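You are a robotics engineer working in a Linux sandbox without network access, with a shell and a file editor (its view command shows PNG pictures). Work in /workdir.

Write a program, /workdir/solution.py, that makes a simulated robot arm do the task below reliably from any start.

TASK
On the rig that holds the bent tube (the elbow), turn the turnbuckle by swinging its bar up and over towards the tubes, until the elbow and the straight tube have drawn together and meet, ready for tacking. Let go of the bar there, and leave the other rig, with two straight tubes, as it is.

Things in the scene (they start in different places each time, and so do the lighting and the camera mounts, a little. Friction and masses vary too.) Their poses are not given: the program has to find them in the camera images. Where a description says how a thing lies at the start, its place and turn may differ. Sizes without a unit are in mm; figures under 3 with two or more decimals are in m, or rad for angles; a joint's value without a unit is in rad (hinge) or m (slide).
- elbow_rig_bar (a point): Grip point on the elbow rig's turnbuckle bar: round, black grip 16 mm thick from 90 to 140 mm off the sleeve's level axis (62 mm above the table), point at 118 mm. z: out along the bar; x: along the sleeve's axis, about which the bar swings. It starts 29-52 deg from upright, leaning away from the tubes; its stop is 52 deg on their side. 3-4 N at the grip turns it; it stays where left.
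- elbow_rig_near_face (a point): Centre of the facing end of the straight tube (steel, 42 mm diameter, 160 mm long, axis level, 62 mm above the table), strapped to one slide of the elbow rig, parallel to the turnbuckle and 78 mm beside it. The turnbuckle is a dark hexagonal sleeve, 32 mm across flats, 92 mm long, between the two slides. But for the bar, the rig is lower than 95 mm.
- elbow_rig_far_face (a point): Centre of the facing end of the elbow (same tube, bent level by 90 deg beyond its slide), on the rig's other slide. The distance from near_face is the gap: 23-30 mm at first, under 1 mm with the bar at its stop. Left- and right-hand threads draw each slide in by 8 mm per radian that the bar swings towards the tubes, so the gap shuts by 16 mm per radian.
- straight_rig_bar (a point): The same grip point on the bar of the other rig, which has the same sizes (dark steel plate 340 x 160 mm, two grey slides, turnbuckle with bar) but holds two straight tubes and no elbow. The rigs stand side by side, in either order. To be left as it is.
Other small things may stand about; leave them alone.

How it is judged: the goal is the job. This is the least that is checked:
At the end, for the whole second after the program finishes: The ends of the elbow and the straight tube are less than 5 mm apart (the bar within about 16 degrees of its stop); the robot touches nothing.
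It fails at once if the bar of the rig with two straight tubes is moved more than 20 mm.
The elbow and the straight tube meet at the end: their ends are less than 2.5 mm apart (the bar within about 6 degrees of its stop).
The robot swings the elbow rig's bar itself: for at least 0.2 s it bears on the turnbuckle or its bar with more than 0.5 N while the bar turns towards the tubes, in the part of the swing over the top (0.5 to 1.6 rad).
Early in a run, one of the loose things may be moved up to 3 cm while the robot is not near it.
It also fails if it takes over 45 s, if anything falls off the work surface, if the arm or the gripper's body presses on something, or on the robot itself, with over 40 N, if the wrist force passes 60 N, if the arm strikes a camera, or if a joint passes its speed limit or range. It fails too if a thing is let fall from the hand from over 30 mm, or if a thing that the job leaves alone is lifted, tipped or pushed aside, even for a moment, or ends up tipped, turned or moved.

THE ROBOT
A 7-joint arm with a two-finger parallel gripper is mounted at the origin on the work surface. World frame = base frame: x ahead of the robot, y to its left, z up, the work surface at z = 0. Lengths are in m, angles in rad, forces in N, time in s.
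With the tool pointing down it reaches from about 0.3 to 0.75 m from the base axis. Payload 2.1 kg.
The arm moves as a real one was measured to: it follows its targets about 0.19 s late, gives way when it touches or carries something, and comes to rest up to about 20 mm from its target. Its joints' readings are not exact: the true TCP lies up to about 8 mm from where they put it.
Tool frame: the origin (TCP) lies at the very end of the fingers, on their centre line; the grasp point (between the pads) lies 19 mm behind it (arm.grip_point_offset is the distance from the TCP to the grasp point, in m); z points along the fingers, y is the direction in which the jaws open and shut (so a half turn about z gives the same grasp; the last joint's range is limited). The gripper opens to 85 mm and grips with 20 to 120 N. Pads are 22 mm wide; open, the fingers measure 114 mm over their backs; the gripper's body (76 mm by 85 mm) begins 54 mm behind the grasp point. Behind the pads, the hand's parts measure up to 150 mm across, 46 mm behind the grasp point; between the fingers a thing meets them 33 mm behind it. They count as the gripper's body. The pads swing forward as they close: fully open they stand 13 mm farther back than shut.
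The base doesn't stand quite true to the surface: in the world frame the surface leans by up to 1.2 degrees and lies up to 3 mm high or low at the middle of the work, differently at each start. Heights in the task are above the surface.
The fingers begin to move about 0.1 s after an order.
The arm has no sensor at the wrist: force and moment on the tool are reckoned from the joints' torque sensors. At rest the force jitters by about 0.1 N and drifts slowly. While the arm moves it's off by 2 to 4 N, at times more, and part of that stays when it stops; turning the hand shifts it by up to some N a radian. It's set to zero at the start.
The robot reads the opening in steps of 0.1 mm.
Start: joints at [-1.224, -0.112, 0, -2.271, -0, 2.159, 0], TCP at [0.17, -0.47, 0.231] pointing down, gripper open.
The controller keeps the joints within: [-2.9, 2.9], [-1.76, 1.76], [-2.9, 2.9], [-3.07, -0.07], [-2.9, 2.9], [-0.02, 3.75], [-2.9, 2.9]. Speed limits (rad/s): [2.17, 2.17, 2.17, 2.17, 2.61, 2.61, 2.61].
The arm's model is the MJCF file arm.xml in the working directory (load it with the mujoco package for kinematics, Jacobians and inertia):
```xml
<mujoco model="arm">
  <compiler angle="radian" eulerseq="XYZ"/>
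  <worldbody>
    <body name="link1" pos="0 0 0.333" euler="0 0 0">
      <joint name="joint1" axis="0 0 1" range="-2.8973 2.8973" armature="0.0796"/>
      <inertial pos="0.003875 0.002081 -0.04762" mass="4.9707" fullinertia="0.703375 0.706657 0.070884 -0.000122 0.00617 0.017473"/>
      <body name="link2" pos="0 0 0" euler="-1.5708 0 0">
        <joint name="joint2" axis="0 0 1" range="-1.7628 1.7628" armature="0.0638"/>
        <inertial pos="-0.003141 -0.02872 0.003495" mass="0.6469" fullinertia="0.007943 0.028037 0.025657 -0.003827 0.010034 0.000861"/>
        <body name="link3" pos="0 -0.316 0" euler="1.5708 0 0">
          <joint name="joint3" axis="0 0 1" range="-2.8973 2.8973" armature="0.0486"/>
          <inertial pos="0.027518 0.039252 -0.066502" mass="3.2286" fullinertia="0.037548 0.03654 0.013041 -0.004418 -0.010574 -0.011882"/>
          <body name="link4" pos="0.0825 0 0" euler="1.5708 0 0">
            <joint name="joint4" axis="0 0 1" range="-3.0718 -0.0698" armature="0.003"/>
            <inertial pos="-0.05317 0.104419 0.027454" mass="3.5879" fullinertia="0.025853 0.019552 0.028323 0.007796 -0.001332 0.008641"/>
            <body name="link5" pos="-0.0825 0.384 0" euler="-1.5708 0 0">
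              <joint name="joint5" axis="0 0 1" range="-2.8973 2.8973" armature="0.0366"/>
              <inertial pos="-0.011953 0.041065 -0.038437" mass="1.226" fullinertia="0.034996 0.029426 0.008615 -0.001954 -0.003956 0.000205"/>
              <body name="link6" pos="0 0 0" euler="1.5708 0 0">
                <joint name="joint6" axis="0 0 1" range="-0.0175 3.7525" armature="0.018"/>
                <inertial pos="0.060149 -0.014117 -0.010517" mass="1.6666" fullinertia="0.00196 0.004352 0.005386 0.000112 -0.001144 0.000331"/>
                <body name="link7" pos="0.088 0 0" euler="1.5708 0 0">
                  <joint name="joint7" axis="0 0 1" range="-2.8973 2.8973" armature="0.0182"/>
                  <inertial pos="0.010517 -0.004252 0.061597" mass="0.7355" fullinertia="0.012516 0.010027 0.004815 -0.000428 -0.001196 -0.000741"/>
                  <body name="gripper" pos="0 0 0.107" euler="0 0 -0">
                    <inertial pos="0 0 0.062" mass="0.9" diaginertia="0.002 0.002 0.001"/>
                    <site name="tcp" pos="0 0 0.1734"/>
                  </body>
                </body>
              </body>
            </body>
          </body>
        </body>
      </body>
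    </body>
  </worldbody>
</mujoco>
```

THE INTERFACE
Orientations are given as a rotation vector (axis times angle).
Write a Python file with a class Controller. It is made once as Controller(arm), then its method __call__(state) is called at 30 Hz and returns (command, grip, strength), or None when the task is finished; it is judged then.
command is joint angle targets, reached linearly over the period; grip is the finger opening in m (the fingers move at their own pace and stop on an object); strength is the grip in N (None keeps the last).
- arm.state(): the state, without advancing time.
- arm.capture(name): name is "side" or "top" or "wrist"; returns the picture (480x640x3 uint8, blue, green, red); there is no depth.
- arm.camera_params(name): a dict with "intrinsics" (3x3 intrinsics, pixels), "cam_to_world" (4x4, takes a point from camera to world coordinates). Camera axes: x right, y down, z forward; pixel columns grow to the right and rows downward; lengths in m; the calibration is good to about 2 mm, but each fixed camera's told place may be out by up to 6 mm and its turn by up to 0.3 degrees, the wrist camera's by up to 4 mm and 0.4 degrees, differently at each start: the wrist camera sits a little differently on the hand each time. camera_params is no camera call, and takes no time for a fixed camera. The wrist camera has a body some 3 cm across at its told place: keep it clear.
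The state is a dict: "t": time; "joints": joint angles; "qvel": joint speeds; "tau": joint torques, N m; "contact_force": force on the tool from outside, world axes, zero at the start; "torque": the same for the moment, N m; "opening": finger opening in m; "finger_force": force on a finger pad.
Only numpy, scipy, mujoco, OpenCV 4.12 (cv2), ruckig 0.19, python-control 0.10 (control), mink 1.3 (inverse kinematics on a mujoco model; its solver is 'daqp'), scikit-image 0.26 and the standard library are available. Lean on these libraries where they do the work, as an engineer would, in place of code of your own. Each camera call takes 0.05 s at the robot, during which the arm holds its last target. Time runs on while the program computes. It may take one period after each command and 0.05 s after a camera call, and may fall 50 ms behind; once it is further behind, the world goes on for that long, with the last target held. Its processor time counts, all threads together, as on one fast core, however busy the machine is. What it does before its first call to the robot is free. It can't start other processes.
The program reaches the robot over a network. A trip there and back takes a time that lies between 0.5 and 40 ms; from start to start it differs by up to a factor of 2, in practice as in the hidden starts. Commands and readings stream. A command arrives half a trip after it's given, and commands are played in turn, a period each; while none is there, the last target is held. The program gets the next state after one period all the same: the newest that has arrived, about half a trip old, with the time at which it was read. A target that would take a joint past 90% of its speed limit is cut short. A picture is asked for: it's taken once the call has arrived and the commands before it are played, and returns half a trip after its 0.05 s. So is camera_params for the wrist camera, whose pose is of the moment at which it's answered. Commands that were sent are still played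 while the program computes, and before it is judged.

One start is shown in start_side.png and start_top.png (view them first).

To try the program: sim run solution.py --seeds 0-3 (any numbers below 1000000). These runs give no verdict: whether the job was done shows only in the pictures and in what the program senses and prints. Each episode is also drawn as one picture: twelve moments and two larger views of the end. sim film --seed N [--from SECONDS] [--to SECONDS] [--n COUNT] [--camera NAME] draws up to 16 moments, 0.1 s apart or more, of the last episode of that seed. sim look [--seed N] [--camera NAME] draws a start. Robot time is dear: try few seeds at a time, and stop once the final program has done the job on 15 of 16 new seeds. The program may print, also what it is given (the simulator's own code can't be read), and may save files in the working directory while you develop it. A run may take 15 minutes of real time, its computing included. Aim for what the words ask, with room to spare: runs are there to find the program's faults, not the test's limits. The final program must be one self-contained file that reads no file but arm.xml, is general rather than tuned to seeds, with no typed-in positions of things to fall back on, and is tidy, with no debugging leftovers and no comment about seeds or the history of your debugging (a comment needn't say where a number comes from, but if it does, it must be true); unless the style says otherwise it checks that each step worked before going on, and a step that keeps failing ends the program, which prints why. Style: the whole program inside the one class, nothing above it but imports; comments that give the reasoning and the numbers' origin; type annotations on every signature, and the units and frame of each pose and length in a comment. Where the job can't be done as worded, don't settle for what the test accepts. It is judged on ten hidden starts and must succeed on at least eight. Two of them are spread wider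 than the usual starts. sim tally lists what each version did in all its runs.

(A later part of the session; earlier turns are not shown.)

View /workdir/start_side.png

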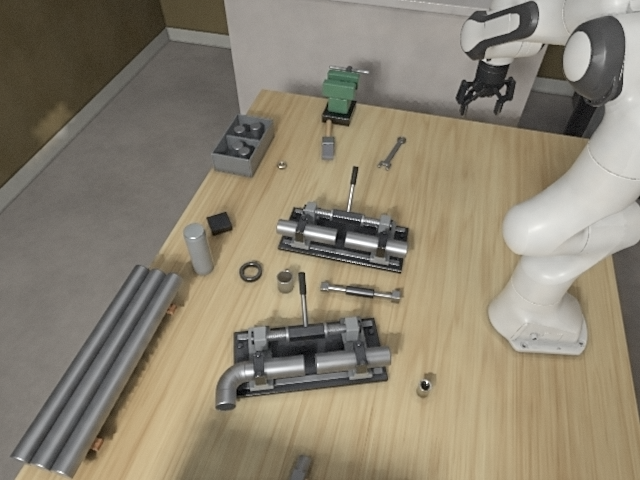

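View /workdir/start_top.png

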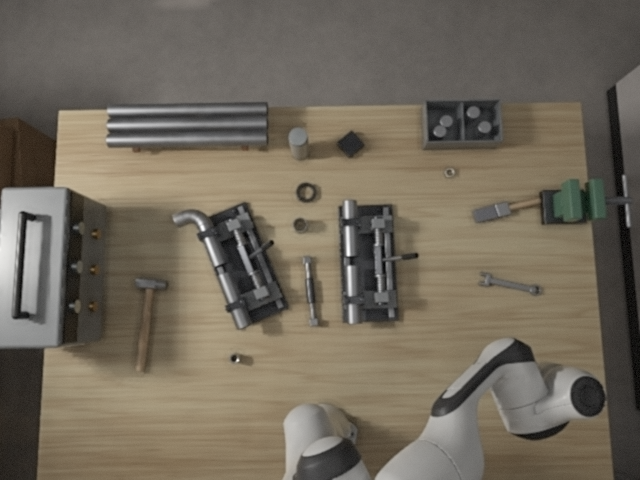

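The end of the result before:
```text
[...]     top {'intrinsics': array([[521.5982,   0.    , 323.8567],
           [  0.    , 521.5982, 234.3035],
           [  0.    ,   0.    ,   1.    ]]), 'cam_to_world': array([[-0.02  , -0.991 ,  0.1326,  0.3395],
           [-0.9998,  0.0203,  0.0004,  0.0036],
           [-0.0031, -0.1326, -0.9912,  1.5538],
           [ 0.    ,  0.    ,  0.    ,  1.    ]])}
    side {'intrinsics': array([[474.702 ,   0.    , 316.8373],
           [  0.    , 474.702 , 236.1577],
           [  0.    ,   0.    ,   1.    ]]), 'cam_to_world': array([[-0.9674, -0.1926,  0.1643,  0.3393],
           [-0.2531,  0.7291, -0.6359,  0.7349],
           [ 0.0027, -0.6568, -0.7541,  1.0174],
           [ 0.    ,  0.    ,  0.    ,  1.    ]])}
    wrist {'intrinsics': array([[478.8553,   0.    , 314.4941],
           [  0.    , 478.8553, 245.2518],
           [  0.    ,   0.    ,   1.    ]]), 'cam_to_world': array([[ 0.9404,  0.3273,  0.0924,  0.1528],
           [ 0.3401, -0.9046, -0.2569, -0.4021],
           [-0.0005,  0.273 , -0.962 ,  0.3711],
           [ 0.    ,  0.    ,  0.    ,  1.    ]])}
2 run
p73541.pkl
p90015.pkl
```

```bash
cd /workdir; cat > rect.py <<'E'
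import pickle,cv2,numpy as np
def proj(P,cp):
    T=cp['cam_to_world'];c=(P-T[:3,3])@T[:3,:3];u=c@cp['intrinsics'].T
    return u[...,:2]/u[...,2:]
def rect(im,cp,z,res=.001):
    X,Y=np.meshgrid(np.arange(.85,.2,-res),np.arange(.5,-.5,-res),indexing='ij')
    uv=proj(np.stack([X,Y,0*X+z],-1),cp).astype('f4')
    return cv2.remap(im,uv[...,0],uv[...,1],cv2.INTER_CUBIC)
if __name__=='__main__':
    R=[]
    for f in('d/p90015.pkl','d/p73541.pkl'):
        d=pickle.load(open(f,'rb'))
        R.append(np.hstack([rect(*d[n],.062) for n in('top','side')]))
    cv2.imwrite('m.png',np.vstack(R))
E
python rect.py
```

View /workdir/m.png

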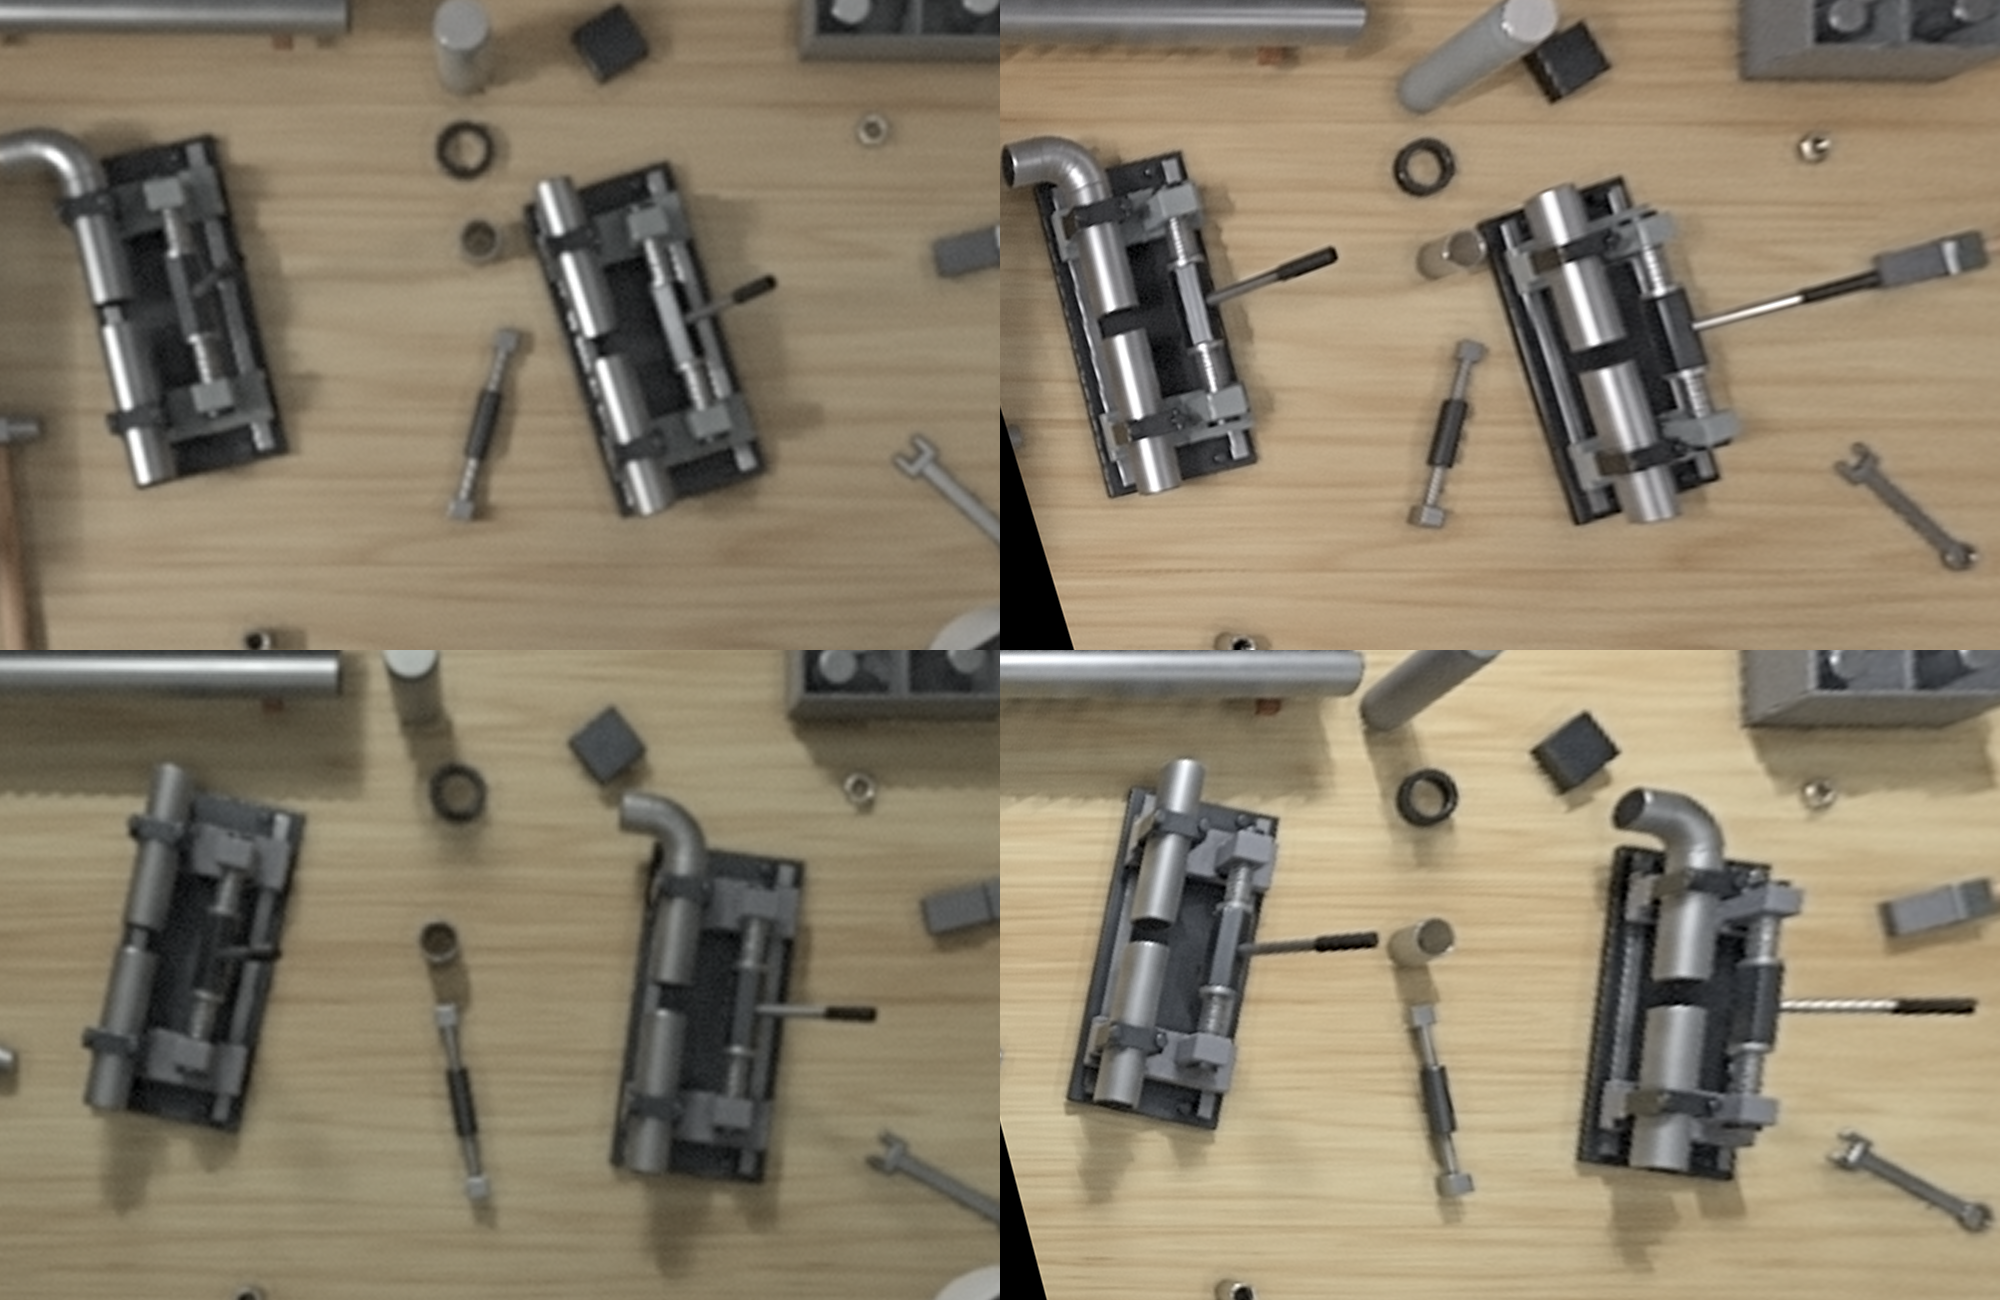

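```bash
cd /workdir; for s in $(seq 9 32); do sim look --seed $s --camera top >/dev/null; done; ls pics; cat > t1.py <<'E'
from rect import *
d=pickle.load(open('d/p73541.pkl','rb'));cp=d['top'][1]
def metal(im,ref):
    f=cv2.GaussianBlur(im.astype('f4'),(0,0),.8)
    w=(f[...,2]-f[...,0])/(f[...,2]+f[...,0]+10)
    m=np.median(ref(w));print(m)
    return np.clip((.75-w/m)/.4,0,1)
R=[]
for i in list(range(1,9))+list(range(11,27)):
    im=cv2.imread(f'pics/look_{i}.png')
    m=metal(im,lambda w:rect(w,cp,0,.005))
    R.append(np.hstack([im[130:350,110:500],cv2.cvtColor((m*255).astype('u1'),8)[130:350,110:500]]))
cv2.imwrite('m.png',np.vstack([np.hstack(R[k:k+3]) for k in range(0,24,3)]))
E
python t1.py | xargs
```

View /workdir/m.png

```text
look_1.png
look_10.png
look_11.png
look_12.png
look_13.png
look_14.png
look_15.png
look_16.png
look_17.png
look_18.png
look_19.png
look_2.png
look_20.png
look_21.png
look_22.png
look_23.png
look_24.png
look_25.png
look_26.png
look_27.png
look_28.png
look_29.png
look_3.png
look_30.png
look_31.png
look_32.png
look_33.png
look_34.png
look_4.png
look_5.png
look_6.png
look_7.png
look_8.png
look_9.png
0.14218313 0.137864 0.14563718 0.14653513 0.1409485 0.14370754 0.14946581 0.1463086 0.14600956 0.13642797 0.14677265 0.14218253 0.13668922 0.12497738 0.139958 0.1382342 0.12708607 0.14806387 0.13868879 0.13788192 0.13079935 0.1365807 0.136157 0.1488395
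```

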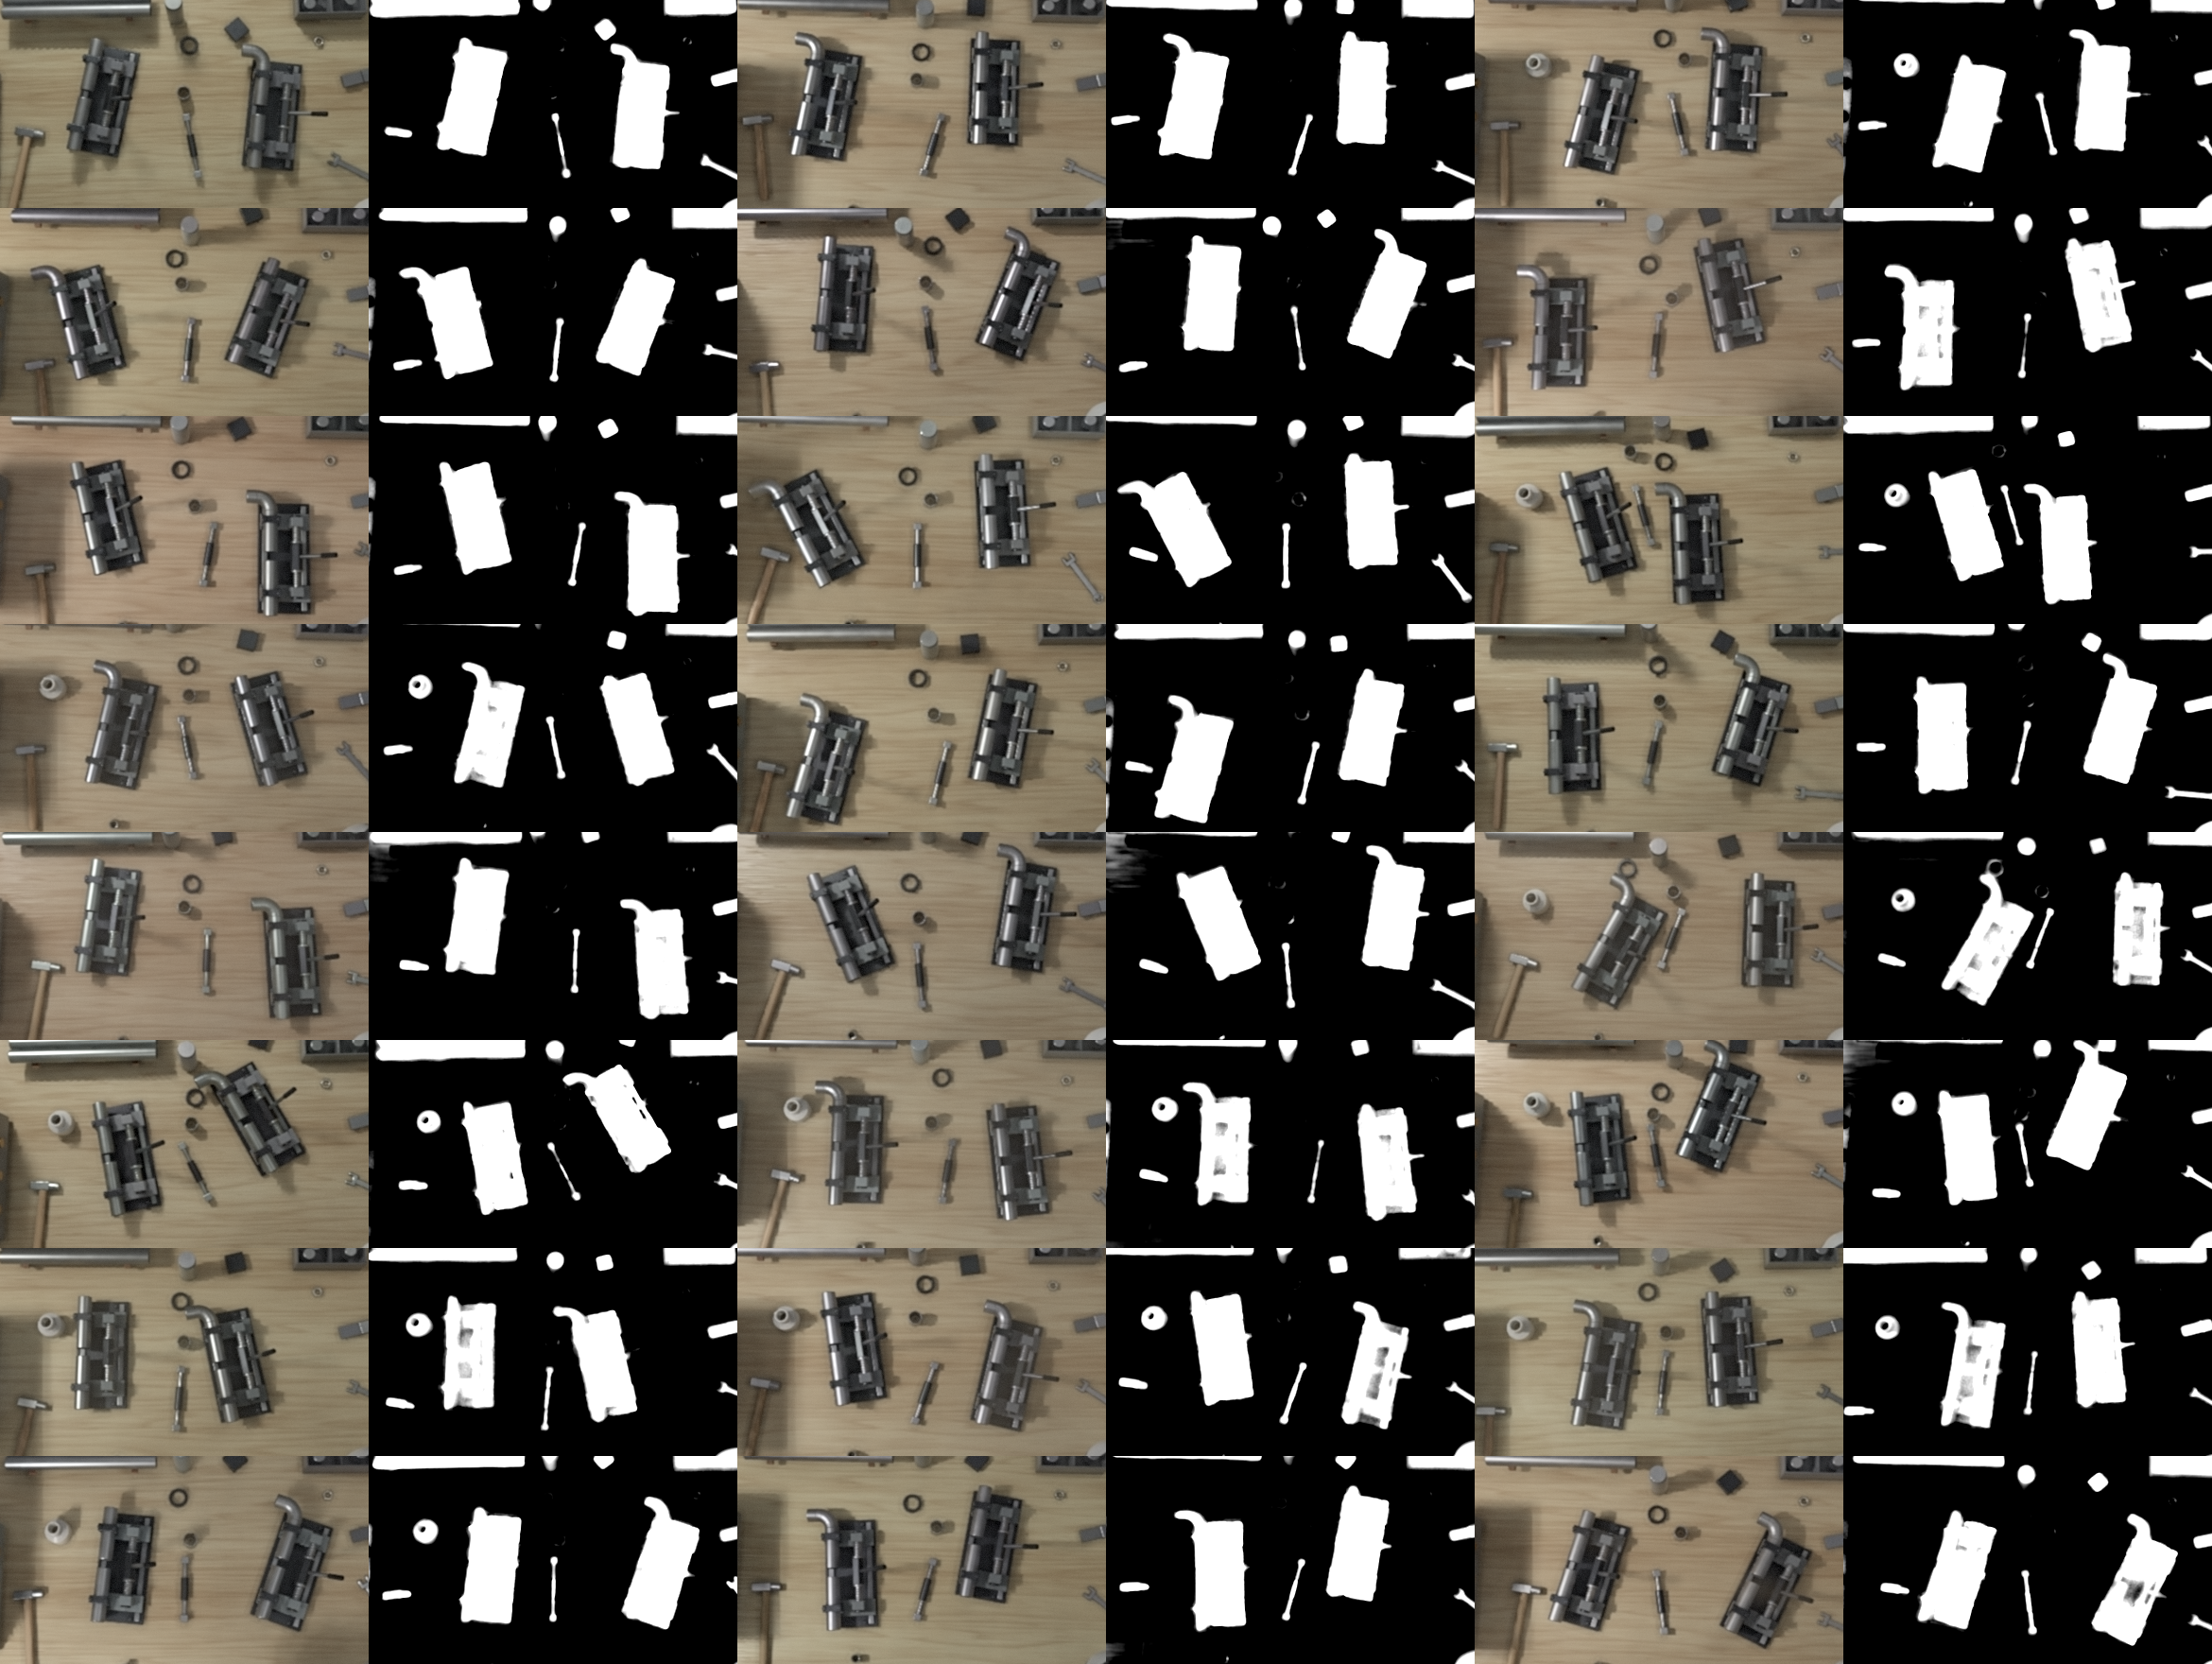

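```bash
cd /workdir; cat > base.py <<'E'
from collections import deque
import cv2, mink, mujoco, numpy as np, ruckig
from scipy.spatial.transform import Rotation

class Controller:
    DT=1/30
    def __init__(s,arm):
        s.arm=arm
        s.model=mujoco.MjModel.from_xml_path('arm.xml')
        s.kin=mink.Configuration(s.model)
        s.task=mink.FrameTask('tcp','site',1.0,0.3,lm_damping=0.01)
        s.post=mink.PostureTask(s.model,np.array([0,0,.02,0,0,0,0]))
        s.post.set_target(np.zeros(7))
        s.lim=[mink.ConfigurationLimit(s.model,min_distance_from_limits=0.12)]
        s.job=None
    def __call__(s,st):
        s.st=st
        if s.job is None:
            s.q=np.array(st['joints']);s.hist=deque([s.q]*7,maxlen=7);s.trim=np.zeros(7);s.grip=.085;s.job=s.run()
        return next(s.job,None)
    def fk(s,q):
        s.kin.update(q);return s.kin.get_transform_frame_to_world('tcp','site').as_matrix()
    def ik(s,T,q):
        s.kin.update(q);s.task.set_target(mink.SE3.from_matrix(T))
        for i in range(60):
            v=mink.solve_ik(s.kin,[s.task,s.post],1.,'daqp',damping=1e-5,limits=s.lim)
            s.kin.integrate_inplace(v,min(1,.3/max(abs(v).max(),1e-9)))
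            if abs(v).max()<1e-4:break
        return s.kin.q.copy()
    def step(s,q,gain=0):
        s.trim=np.clip(s.trim+gain*s.DT*(s.hist[0]-s.st['joints']),-.08,.08)
        s.q=q;s.hist.append(q)
        s.log.append((s.st,q,s.trim))
        yield q+s.trim,s.grip,20.
    def move(s,q):
        i=ruckig.InputParameter(7);i.current_position=list(s.q);i.target_position=list(q)
        i.max_velocity=[1.2]*7;i.max_acceleration=[2.5]*7;i.max_jerk=[12]*7
        tr=ruckig.Trajectory(7);ruckig.Ruckig(7).calculate(i,tr)
        for t in np.arange(s.DT,tr.duration+s.DT,s.DT):
            yield from s.step(np.array(tr.at_time(min(t,tr.duration))[0]))
    @staticmethod
    def project(P,cp):
        T=cp['cam_to_world'];u=(P-T[:3,3])@T[:3,:3]@cp['intrinsics'].T
        return u[...,:2]/u[...,2:]
    def plan(s,img,cp,z,cell):
        X,Y=np.meshgrid(np.arange(0.05,1.05,cell),np.arange(-.7,.7,cell),indexing='ij')
        uv=s.project(np.stack([X,Y,0*X+z],-1),cp).astype('f4')
        return cv2.remap(img,uv[...,0],uv[...,1],cv2.INTER_LINEAR,borderMode=cv2.BORDER_REPLICATE)
    def coarse(s,im,cp):
        cell=.005
        f=cv2.GaussianBlur(im.astype('f4'),(0,0),.8)
        w=(f[...,2]-f[...,0])/(f[...,2]+f[...,0]+10)
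        m=np.clip((.8-w/np.median(s.plan(w,cp,0,cell)))/.4,0,1).astype('f4')
        P=s.plan(m,cp,.02,cell)
        g=np.arange(-44,45)*cell;A,B=np.meshgrid(g,g,indexing='ij')
        yaws=np.radians(np.arange(-90,90,3));S=[]
        for y in yaws:
            a=abs(A*np.cos(y)+B*np.sin(y));b=abs(-A*np.sin(y)+B*np.cos(y))
            d=np.maximum(a-.17,b-.08);i=d<0;o=(d>.003)&(d<.03)
            S.append(cv2.filter2D(P,-1,(i/i.sum()-o/o.sum()).astype('f4')))
        S=np.array(S);best=S.max(0);out=[]
        for k in range(3):
            i,j=np.unravel_index(best.argmax(),best.shape)
            out.append((.05+i*cell,-.7+j*cell,yaws[S[:,i,j].argmax()],best[i,j]))
            cv2.circle(best,(int(j),int(i)),30,-1,-1)
        return out,m
    def run(s):
        import pickle
        s.log=[];D={n:(s.arm.capture(n),s.arm.camera_params(n)) for n in('top','side')}
        rigs,m=s.coarse(*D['top'])
        def fr(r):
            T=np.eye(4);T[:3,:3]=Rotation.from_euler('z',r[2]).as_matrix();T[:2,3]=r[:2];return T
        def el(r):
            u=s.project((fr(r)@[.205,.10,.062,1])[:3],D['top'][1]).astype(int);return m[u[1]-3:u[1]+4,u[0]-3:u[0]+4].mean()
        r=max(rigs[:2],key=el);print(np.round(rigs,3),r);D['rig']=r;D['w']=[]
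        T=s.fk(s.q);T[2,3]=.32
        yield from s.move(s.ik(T,s.q))
        for y,z,tilt in((-.03,.32,0),(-.16,.245,-.6)):
            T=np.eye(4);T[:3,:3]=Rotation.from_euler('x',-tilt).as_matrix()@np.array([[0,-1,0],[-1,0,0],[0,0,-1.]]);T[:3,3]=0,y,z
            T=fr(r)@T
            q=s.ik(T,np.array([np.arctan2(r[1],r[0]),.2,0,-1.9,0,2.1,1.5]));print(q.round(2),(s.fk(q)-T)[:3,3])
            yield from s.move(q)
            for k in range(40): yield from s.step(q,2.*(k>8))
            D['w'].append((s.arm.capture('wrist'),s.arm.camera_params('wrist'),s.fk(s.st['joints'])))
        print(np.round(np.linalg.inv(D['w'][0][2])@D['w'][0][1]['cam_to_world'],4))
        D['log']=s.log
        f='d/w%d.pkl'%int(D['top'][0].sum()%100000);print(f)
        pickle.dump(D,open(f,'wb'))
E
python - <<'E'
from base import *
import pickle,time
d=pickle.load(open('d/p73541.pkl','rb'));cp=d['top'][1];c=Controller(None)
print(np.round(np.linalg.inv(c.fk(d['st']['joints']))@d['wrist'][1]['cam_to_world'],4))
for i in list(range(1,9))+list(range(11,35)):
    t=time.process_time();o,m=c.coarse(cv2.imread(f'pics/look_{i}.png'),cp);print(i,np.round(o,2).tolist(),round(time.process_time()-t,2))
E
```

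```text
[[-2.000e-04  9.603e-01  2.790e-01 -7.030e-02]
 [-1.000e+00 -3.000e-04  4.000e-04 -7.100e-03]
 [ 5.000e-04 -2.790e-01  9.603e-01 -1.425e-01]
 [ 0.000e+00  0.000e+00  0.000e+00  1.000e+00]]
1 [[0.56, 0.32, -0.21, 0.93], [0.49, -0.21, -0.16, 0.86], [0.11, -0.48, -0.84, 0.49]] 0.19
2 [[0.54, 0.36, -0.21, 0.89], [0.57, -0.17, -0.05, 0.89], [0.05, -0.5, 0.0, 0.52]] 0.17
3 [[0.5, 0.24, -0.26, 0.92], [0.55, -0.17, -0.1, 0.87], [1.04, -0.07, -1.57, 0.67]] 0.17
4 [[0.5, -0.2, -0.42, 0.89], [0.5, 0.36, 0.26, 0.88], [0.05, -0.5, 0.0, 0.53]] 0.17
5 [[0.59, 0.31, -0.05, 0.91], [0.56, -0.24, -0.42, 0.86], [0.11, -0.45, -0.79, 0.51]] 0.17
6 [[0.47, 0.38, 0.0, 0.9], [0.59, -0.16, 0.16, 0.88], [0.05, -0.5, -1.57, 0.52]] 0.17
7 [[0.55, 0.31, 0.21, 0.91], [0.4, -0.24, 0.0, 0.89], [0.05, -0.53, 0.0, 0.55]] 0.17
8 [[0.55, -0.19, 0.0, 0.92], [0.51, 0.39, 0.47, 0.9], [0.94, 0.33, 1.52, 0.72]] 0.17
11 [[0.52, 0.26, 0.26, 0.9], [0.44, -0.05, 0.0, 0.87], [0.11, -0.48, -0.73, 0.5]] 0.17
12 [[0.53, -0.2, 0.26, 0.91], [0.52, 0.26, -0.21, 0.86], [1.04, -0.11, -1.57, 0.67]] 0.17
13 [[0.42, 0.36, -0.26, 0.89], [0.52, -0.19, -0.26, 0.88], [0.1, -0.46, -0.73, 0.52]] 0.17
14 [[0.51, 0.33, 0.0, 0.94], [0.52, -0.23, -0.37, 0.86], [0.11, -0.46, -0.84, 0.52]] 0.17
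15 [[0.59, 0.3, -0.16, 0.92], [0.44, -0.27, 0.0, 0.88], [0.11, -0.48, -0.84, 0.5]] 0.17
16 [[0.58, 0.29, 0.37, 0.93], [0.59, -0.26, -0.21, 0.87], [1.04, -0.09, -1.57, 0.69]] 0.17
17 [[0.54, -0.28, 0.0, 0.86], [0.49, 0.19, -0.52, 0.85], [0.11, -0.45, -0.84, 0.52]] 0.17
18 [[0.5, 0.25, 0.16, 0.9], [0.61, -0.17, 0.47, 0.83], [0.05, -0.52, 0.0, 0.51]] 0.17
19 [[0.47, -0.24, 0.05, 0.88], [0.52, 0.27, 0.0, 0.87], [1.04, -0.07, -1.57, 0.67]] 0.19
20 [[0.52, 0.25, 0.1, 0.91], [0.63, -0.13, -0.42, 0.86], [1.04, -0.07, -1.57, 0.68]] 0.2
21 [[0.53, 0.32, 0.0, 0.91], [0.5, -0.09, 0.16, 0.84], [0.05, -0.49, 0.0, 0.55]] 0.17
22 [[0.55, 0.28, 0.16, 0.92], [0.46, -0.2, -0.26, 0.77], [1.04, -0.03, -1.57, 0.59]] 0.17
23 [[0.53, -0.16, 0.0, 0.91], [0.47, 0.23, -0.16, 0.84], [0.05, -0.49, 0.0, 0.53]] 0.17
24 [[0.51, 0.26, -0.1, 0.94], [0.49, -0.27, -0.37, 0.89], [0.05, -0.55, 0.0, 0.51]] 0.17
25 [[0.5, 0.29, 0.0, 0.91], [0.58, -0.15, -0.21, 0.88], [1.04, -0.05, -1.57, 0.67]] 0.17
26 [[0.5, 0.28, -0.31, 0.92], [0.44, -0.27, -0.52, 0.81], [0.05, -0.52, 0.0, 0.54]] 0.17
27 [[0.47, -0.2, 0.31, 0.87], [0.57, 0.26, -0.16, 0.86], [1.04, -0.1, -1.57, 0.59]] 0.17
28 [[0.58, 0.18, 0.0, 0.91], [0.56, -0.18, -0.37, 0.88], [0.05, -0.5, 0.0, 0.54]] 0.17
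29 [[0.59, 0.29, -0.42, 0.92], [0.57, -0.24, -0.16, 0.85], [1.04, -0.07, -1.57, 0.68]] 0.17
30 [[0.42, -0.19, 0.0, 0.92], [0.49, 0.38, 0.21, 0.89], [0.05, -0.51, 0.0, 0.53]] 0.17
31 [[0.46, -0.25, -0.21, 0.92], [0.46, 0.15, -0.05, 0.89], [0.05, -0.54, 0.0, 0.52]] 0.17
32 [[0.58, -0.19, 0.05, 0.88], [0.39, 0.4, 0.0, 0.86], [0.11, -0.48, -0.79, 0.51]] 0.17
33 [[0.5, 0.28, 0.1, 0.91], [0.46, -0.12, 0.21, 0.84], [0.05, -0.49, 0.0, 0.53]] 0.17
34 [[0.47, 0.26, 0.26, 0.92], [0.55, -0.21, 0.0, 0.9], [1.04, -0.03, -1.57, 0.65]] 0.17
```

```bash
cd /workdir; sim run base.py --seeds 0-2
```

```text
seed 0: ran (8.75 s, 0.17 s of it while the program computed)
  peaks (forces smoothed over 0.04 s; joint_speed as a share of its limit): {'wrist_N': 2.84, 'joint_speed': 0.53}
  printed:
    [[ 0.52  -0.145  0.314  0.913]
     [ 0.545  0.34   0.262  0.89 ]
     [ 0.095 -0.45  -0.733  0.518]] (np.float64(0.545), np.float64(0.3400000000000001), np.float64(0.2617993877991494), np.float32(0.89001995))
    [ 0.51  0.24 -0.   -1.6  -0.    1.83  1.82] [-4.23680424e-10  5.81465431e-10  2.11797302e-10]
    [ 0.08  0.29 -0.   -1.79  0.62  1.89  1.13] [-1.62584390e-11  3.17107396e-10  1.09864895e-12]
    [[ 3.000e-04  9.603e-01  2.791e-01 -7.030e-02]
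     [-1.000e+00  1.000e-04  7.000e-04 -7.200e-03]
     [ 7.000e-04 -2.791e-01  9.603e-01 -1.424e-01]
     [ 0.000e+00  0.000e+00  0.000e+00  1.000e+00]]
    d/w90015.pkl
seed 1: ran (8.18 s, 0.21 s of it while the program computed)
  peaks (forces smoothed over 0.04 s; joint_speed as a share of its limit): {'wrist_N': 2.21, 'joint_speed': 0.46}
  printed:
    [[ 0.555  0.315 -0.209  0.932]
     [ 0.49  -0.215 -0.157  0.859]
     [ 0.105 -0.475 -0.838  0.488]] (np.float64(0.49), np.float64(-0.21499999999999997), np.float64(-0.15707963267948966), np.float32(0.8591527))
    [-0.47 -0.05 -0.   -1.97 -0.    1.92  1.26] [ 8.70392092e-11  3.40179801e-10 -5.29188915e-11]
    [-0.88  0.48 -0.   -1.46  0.44  1.52  0.78] [4.49564219e-10 5.48082357e-10 4.19110052e-10]
    [[ 1.000e-04  9.603e-01  2.789e-01 -7.030e-02]
     [-1.000e+00 -1.000e-04  7.000e-04 -7.100e-03]
     [ 7.000e-04 -2.789e-01  9.603e-01 -1.425e-01]
     [ 0.000e+00  0.000e+00  0.000e+00  1.000e+00]]
    d/w73541.pkl
seed 2: ran (9.3 s, 0.19 s of it while the program computed)
  peaks (forces smoothed over 0.04 s; joint_speed as a share of its limit): {'wrist_N': 2.52, 'joint_speed': 0.46}
  printed:
    [[ 0.585 -0.185  0.     0.914]
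     [ 0.53   0.345 -0.157  0.898]
     [ 0.105 -0.455 -0.733  0.503]] (np.float64(0.53), np.float64(0.345), np.float64(-0.15707963267948966), np.float32(0.89792484))
    [ 0.54  0.16 -0.   -1.7  -0.    1.86  2.27] [-1.01494368e-10  1.69698033e-10  1.02824971e-11]
    [ 0.15 -0.11 -0.   -2.34  0.78  2.26  1.37] [-2.52877830e-10  1.36543116e-09 -1.67721087e-10]
    [[ 2.000e-04  9.603e-01  2.791e-01 -7.040e-02]
     [-1.000e+00  0.000e+00  6.000e-04 -7.200e-03]
     [ 6.000e-04 -2.791e-01  9.603e-01 -1.425e-01]
     [ 0.000e+00  0.000e+00  0.000e+00  1.000e+00]]
    d/w53311.pkl
seed 0 drawn, picture: /workdir/pics/film_5_0.png
seed 1 drawn, picture: /workdir/pics/film_5_1.png
seed 2 drawn, picture: /workdir/pics/film_5_2.png
3 run
```

```bash
cd /workdir; python - <<'E'
from base import *
import pickle
c=Controller(None);R=[]
np.set_printoptions(precision=1,suppress=True,linewidth=150)
for f in('90015','73541','53311'):
    D=pickle.load(open(f'd/w{f}.pkl','rb'));R.append(np.vstack([w[0] for w in D['w']]))
for st,q,tr in D['log'][::5]:
    print('%.2f'%st['t'],(c.fk(st['joints'])-c.fk(q))[:3,3]*1e3,tr*1e3,st['contact_force'])
cv2.imwrite('m.png',np.hstack(R))
E
```

View /workdir/m.png

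```text
0.00 [-0.   0.  -0.1] [0. 0. 0. 0. 0. 0. 0.] [0. 0. 0.]
0.46 [ -1.2   3.2 -11.9] [0. 0. 0. 0. 0. 0. 0.] [ 0.2  0.2 -0. ]
0.62 [ -1.1   3.1 -35.6] [0. 0. 0. 0. 0. 0. 0.] [ 1.9  1.1 -1. ]
0.79 [  2.5  -7.1 -46.7] [0. 0. 0. 0. 0. 0. 0.] [ 0.5 -0.7 -1.8]
0.96 [  2.1  -6.  -45.8] [0. 0. 0. 0. 0. 0. 0.] [-0.2 -0.4 -0.2]
1.12 [  1.8  -5.  -24.4] [0. 0. 0. 0. 0. 0. 0.] [ 0.2 -1.5  0.5]
1.29 [-3.1 -5.1 -7.9] [0. 0. 0. 0. 0. 0. 0.] [ 0.2 -0.6  0.2]
1.46 [-33.8  -8.2  -7.5] [0. 0. 0. 0. 0. 0. 0.] [-0.  -1.3 -0.6]
1.62 [-76.2 -25.7  -7.8] [0. 0. 0. 0. 0. 0. 0.] [-3.8 -2.1 -0.9]
1.79 [-91.6 -46.8  -7.3] [0. 0. 0. 0. 0. 0. 0.] [-2.3 -2.6  0. ]
1.96 [-82.8 -60.4  -7.8] [0. 0. 0. 0. 0. 0. 0.] [-0.6 -1.8  0.5]
2.12 [-70.7 -70.7  -8.3] [0. 0. 0. 0. 0. 0. 0.] [ 0.4 -1.5 -0.1]
2.29 [-60.1 -81.1  -8.1] [0. 0. 0. 0. 0. 0. 0.] [ 0.2 -1.6  0.3]
2.46 [-48.5 -90.6  -7.6] [0. 0. 0. 0. 0. 0. 0.] [-0.5 -2.8 -1.3]
2.62 [-35.2 -98.   -7.4] [0. 0. 0. 0. 0. 0. 0.] [ 1.2 -2.8 -0.3]
2.79 [ -20.7 -103.3   -7.2] [0. 0. 0. 0. 0. 0. 0.] [ 0.1 -2.2  0.3]
2.96 [  -5.5 -106.4   -7.2] [0. 0. 0. 0. 0. 0. 0.] [-0.2 -2.  -0.4]
3.12 [  10.2 -107.3   -7. ] [0. 0. 0. 0. 0. 0. 0.] [-0.1 -2.2 -1. ]
3.29 [  24.5 -102.5   -6.9] [0. 0. 0. 0. 0. 0. 0.] [ 1.2 -2.3  0. ]
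3.46 [ 23.9 -73.1  -6.8] [0. 0. 0. 0. 0. 0. 0.] [ 0.9 -1.4  0.2]
3.62 [  5.2 -25.5  -5.8] [0. 0. 0. 0. 0. 0. 0.] [-1.5  0.2 -0.2]
3.79 [-5.2  2.8 -6.6] [0. 0. 0. 0. 0. 0. 0.] [-1.2 -0.3  0.6]
3.96 [-3.   3.2 -7.7] [0. 0. 0. 0. 0. 0. 0.] [-1.1 -1.4 -0. ]
4.12 [-0.8  0.4 -7.5] [-0.5  1.4  0.1  6.2 -0.  -6.5  3. ] [-0.4 -1.6  0.9]
4.29 [-0.9  0.1 -6.4] [ -1.3   3.7   0.6  15.8   0.  -16.6   7.9] [-0.1 -0.8  0.1]
4.46 [-1.1  0.1 -3.9] [ -2.2   5.9   1.2  23.4  -0.  -24.   12.6] [ 0.4 -0.2  0.5]
4.62 [-0.9  0.1 -1.7] [ -3.    7.7   1.7  28.3  -0.  -28.4  16. ] [-0.3 -1.1 -0.3]
4.79 [-0.6  0.3 -0.5] [ -3.8   8.9   2.2  30.9  -0.  -30.7  18. ] [ 0.6 -1.3 -0.6]
4.96 [-0.3  0.5 -0.3] [ -4.7   9.4   2.8  32.   -0.  -31.6  19. ] [ 0.1 -1.6 -0.6]
5.18 [-0.1  0.8 -0.4] [ -5.2   9.4   3.1  32.1  -0.  -31.9  19.3] [ 0.1 -1.4 -0.7]
5.35 [-3.8  8.5 -3.9] [ -5.2   9.4   3.1  32.1  -0.  -31.9  19.3] [-0.9 -1.   0.1]
5.52 [-0.8 22.   6.5] [ -5.2   9.4   3.1  32.1  -0.  -31.9  19.3] [-1.8  0.7 -0.1]
5.68 [14.5 25.5 23.1] [ -5.2   9.4   3.1  32.1  -0.  -31.9  19.3] [-0.8 -0.6  1. ]
5.85 [22.1 24.9 24.2] [ -5.2   9.4   3.1  32.1  -0.  -31.9  19.3] [ 0.3 -0.8  0.4]
6.02 [22.8 27.9 20.2] [ -5.2   9.4   3.1  32.1  -0.  -31.9  19.3] [-0.2 -1.2 -1.3]
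6.18 [21.4 36.4 19.3] [ -5.2   9.4   3.1  32.1  -0.  -31.9  19.3] [-0.4 -0.  -1.1]
6.35 [13.8 43.6  9.6] [ -5.2   9.4   3.1  32.1  -0.  -31.9  19.3] [-0.9 -1.1 -1.1]
6.52 [10.8 23.9 -3.8] [ -5.2   9.4   3.1  32.1  -0.  -31.9  19.3] [-1.2 -1.9 -2.4]
6.68 [10.5  5.5 -2.5] [ -5.2   9.4   3.1  32.1  -0.  -31.9  19.3] [-0.4 -2.7 -2.3]
6.85 [8.4 4.  1.7] [ -5.2   9.4   3.1  32.1  -0.  -31.9  19.3] [-0.1 -1.3 -0.8]
7.02 [7.8 3.7 2.4] [ -6.4  -2.2   6.   15.5   6.3 -18.    7.8] [-0.4 -1.3 -0.8]
7.18 [7.8 3.2 0.9] [ -8.  -16.4   9.6  -4.   13.5  -2.4  -5.5] [-1.5 -0.9  0. ]
7.35 [ 5.9  2.4 -0.7] [ -9.6 -28.5  12.5 -19.1  18.4   8.4 -15.2] [-0.6  0.1 -1.4]
7.52 [ 3.2  1.6 -0.9] [-11.2 -36.5  14.7 -28.4  21.3  14.6 -21. ] [-0.3 -1.6 -1.5]
7.68 [ 0.8  1.  -0.3] [-12.8 -40.3  16.4 -32.6  22.9  17.5 -24.3] [-0.4 -2.1 -1.7]
7.85 [-0.6  0.5  0.2] [-14.4 -40.9  17.7 -33.5  23.8  18.5 -26. ] [-0.4 -0.9 -1.5]
```

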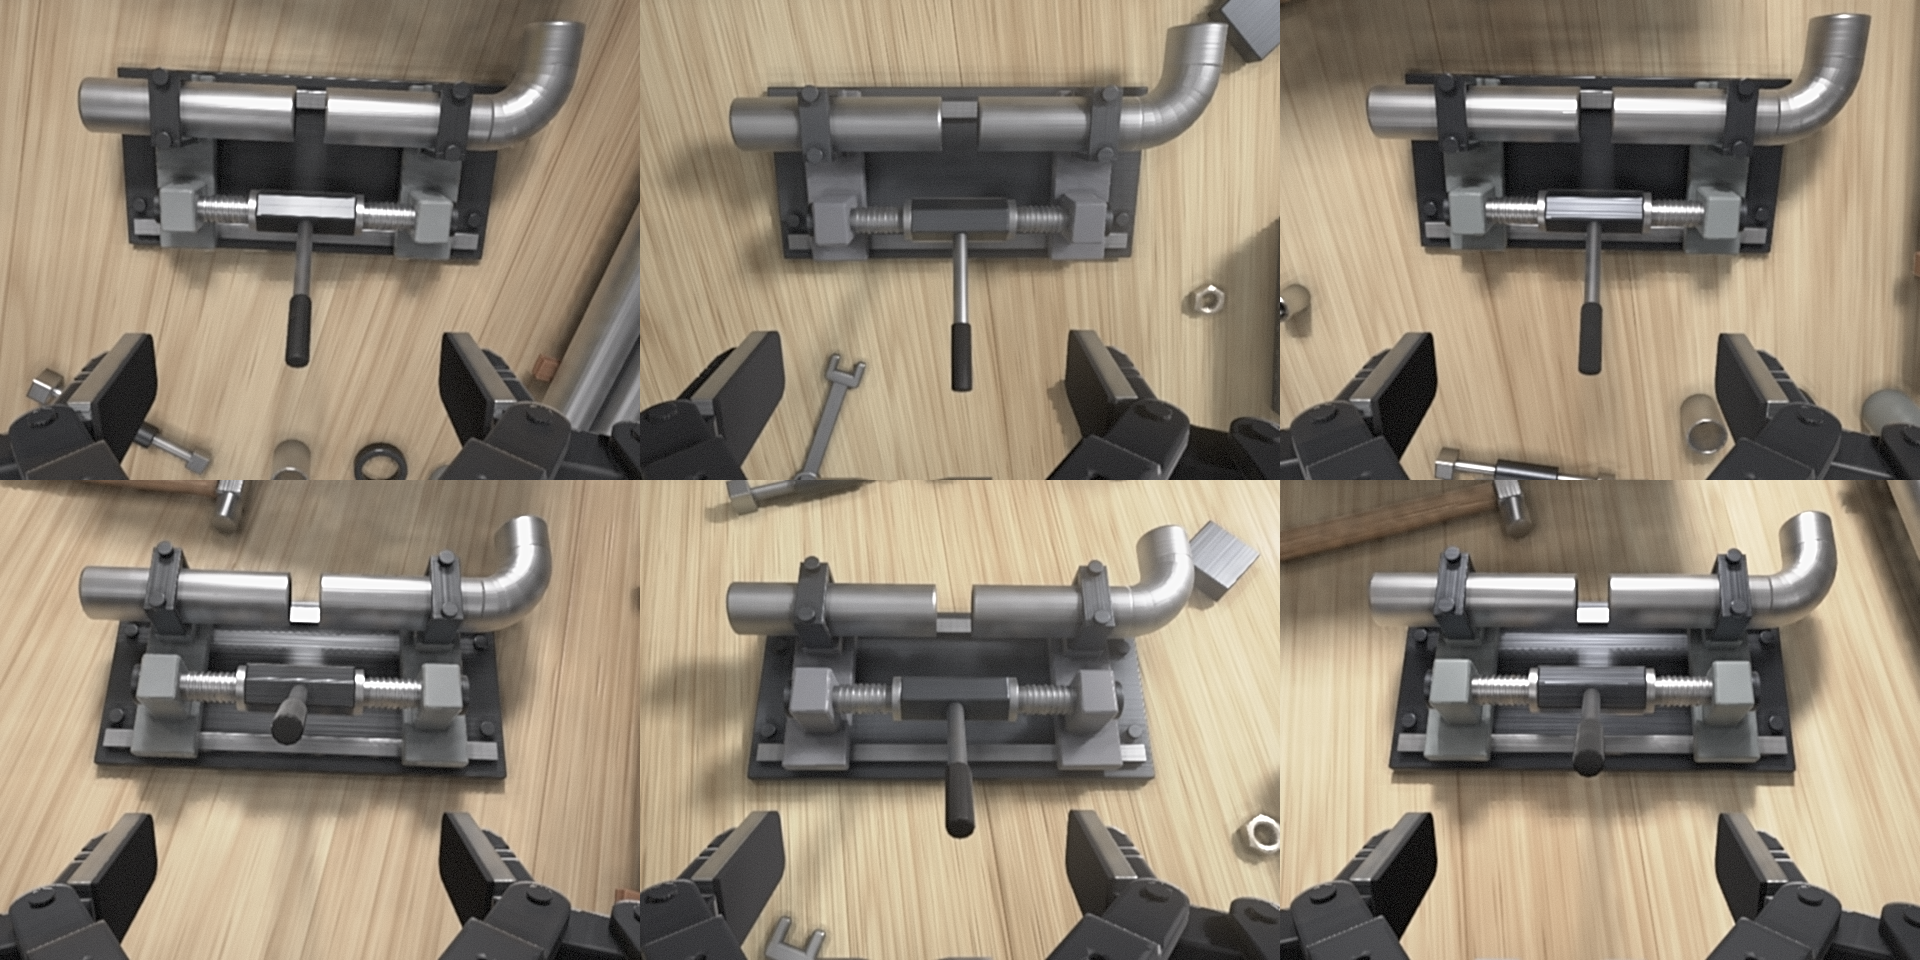

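```bash
cd /workdir; python - <<'E'
from base import *
import pickle
np.set_printoptions(precision=1,suppress=True,linewidth=150)
c=Controller(None);R=[]
D=pickle.load(open(f'd/w53311.pkl','rb'));r=D['rig']
Rz=Rotation.from_euler('z',r[2]).as_matrix()
for z in(.012,.062):
  row=[]
  for im,cp,_ in D['w']:
    X,Y=np.meshgrid(np.arange(-.22,.28,.0005),np.arange(.18,-.14,-.0005))
    uv=c.project(np.stack([X,Y,0*X+z],-1)@Rz.T+[r[0],r[1],0],cp).astype('f4')
    o=cv2.remap(im,uv[...,0],uv[...,1],cv2.INTER_CUBIC)
    o[60::100,::4]=(0,255,0);o[::4,40::100]=(0,255,0);o[360]=o[:,440]=(0,0,255);row.append(o) 
  R.append(np.hstack(row))
cv2.imwrite('m.png',np.vstack(R))
E
```

View /workdir/m.png

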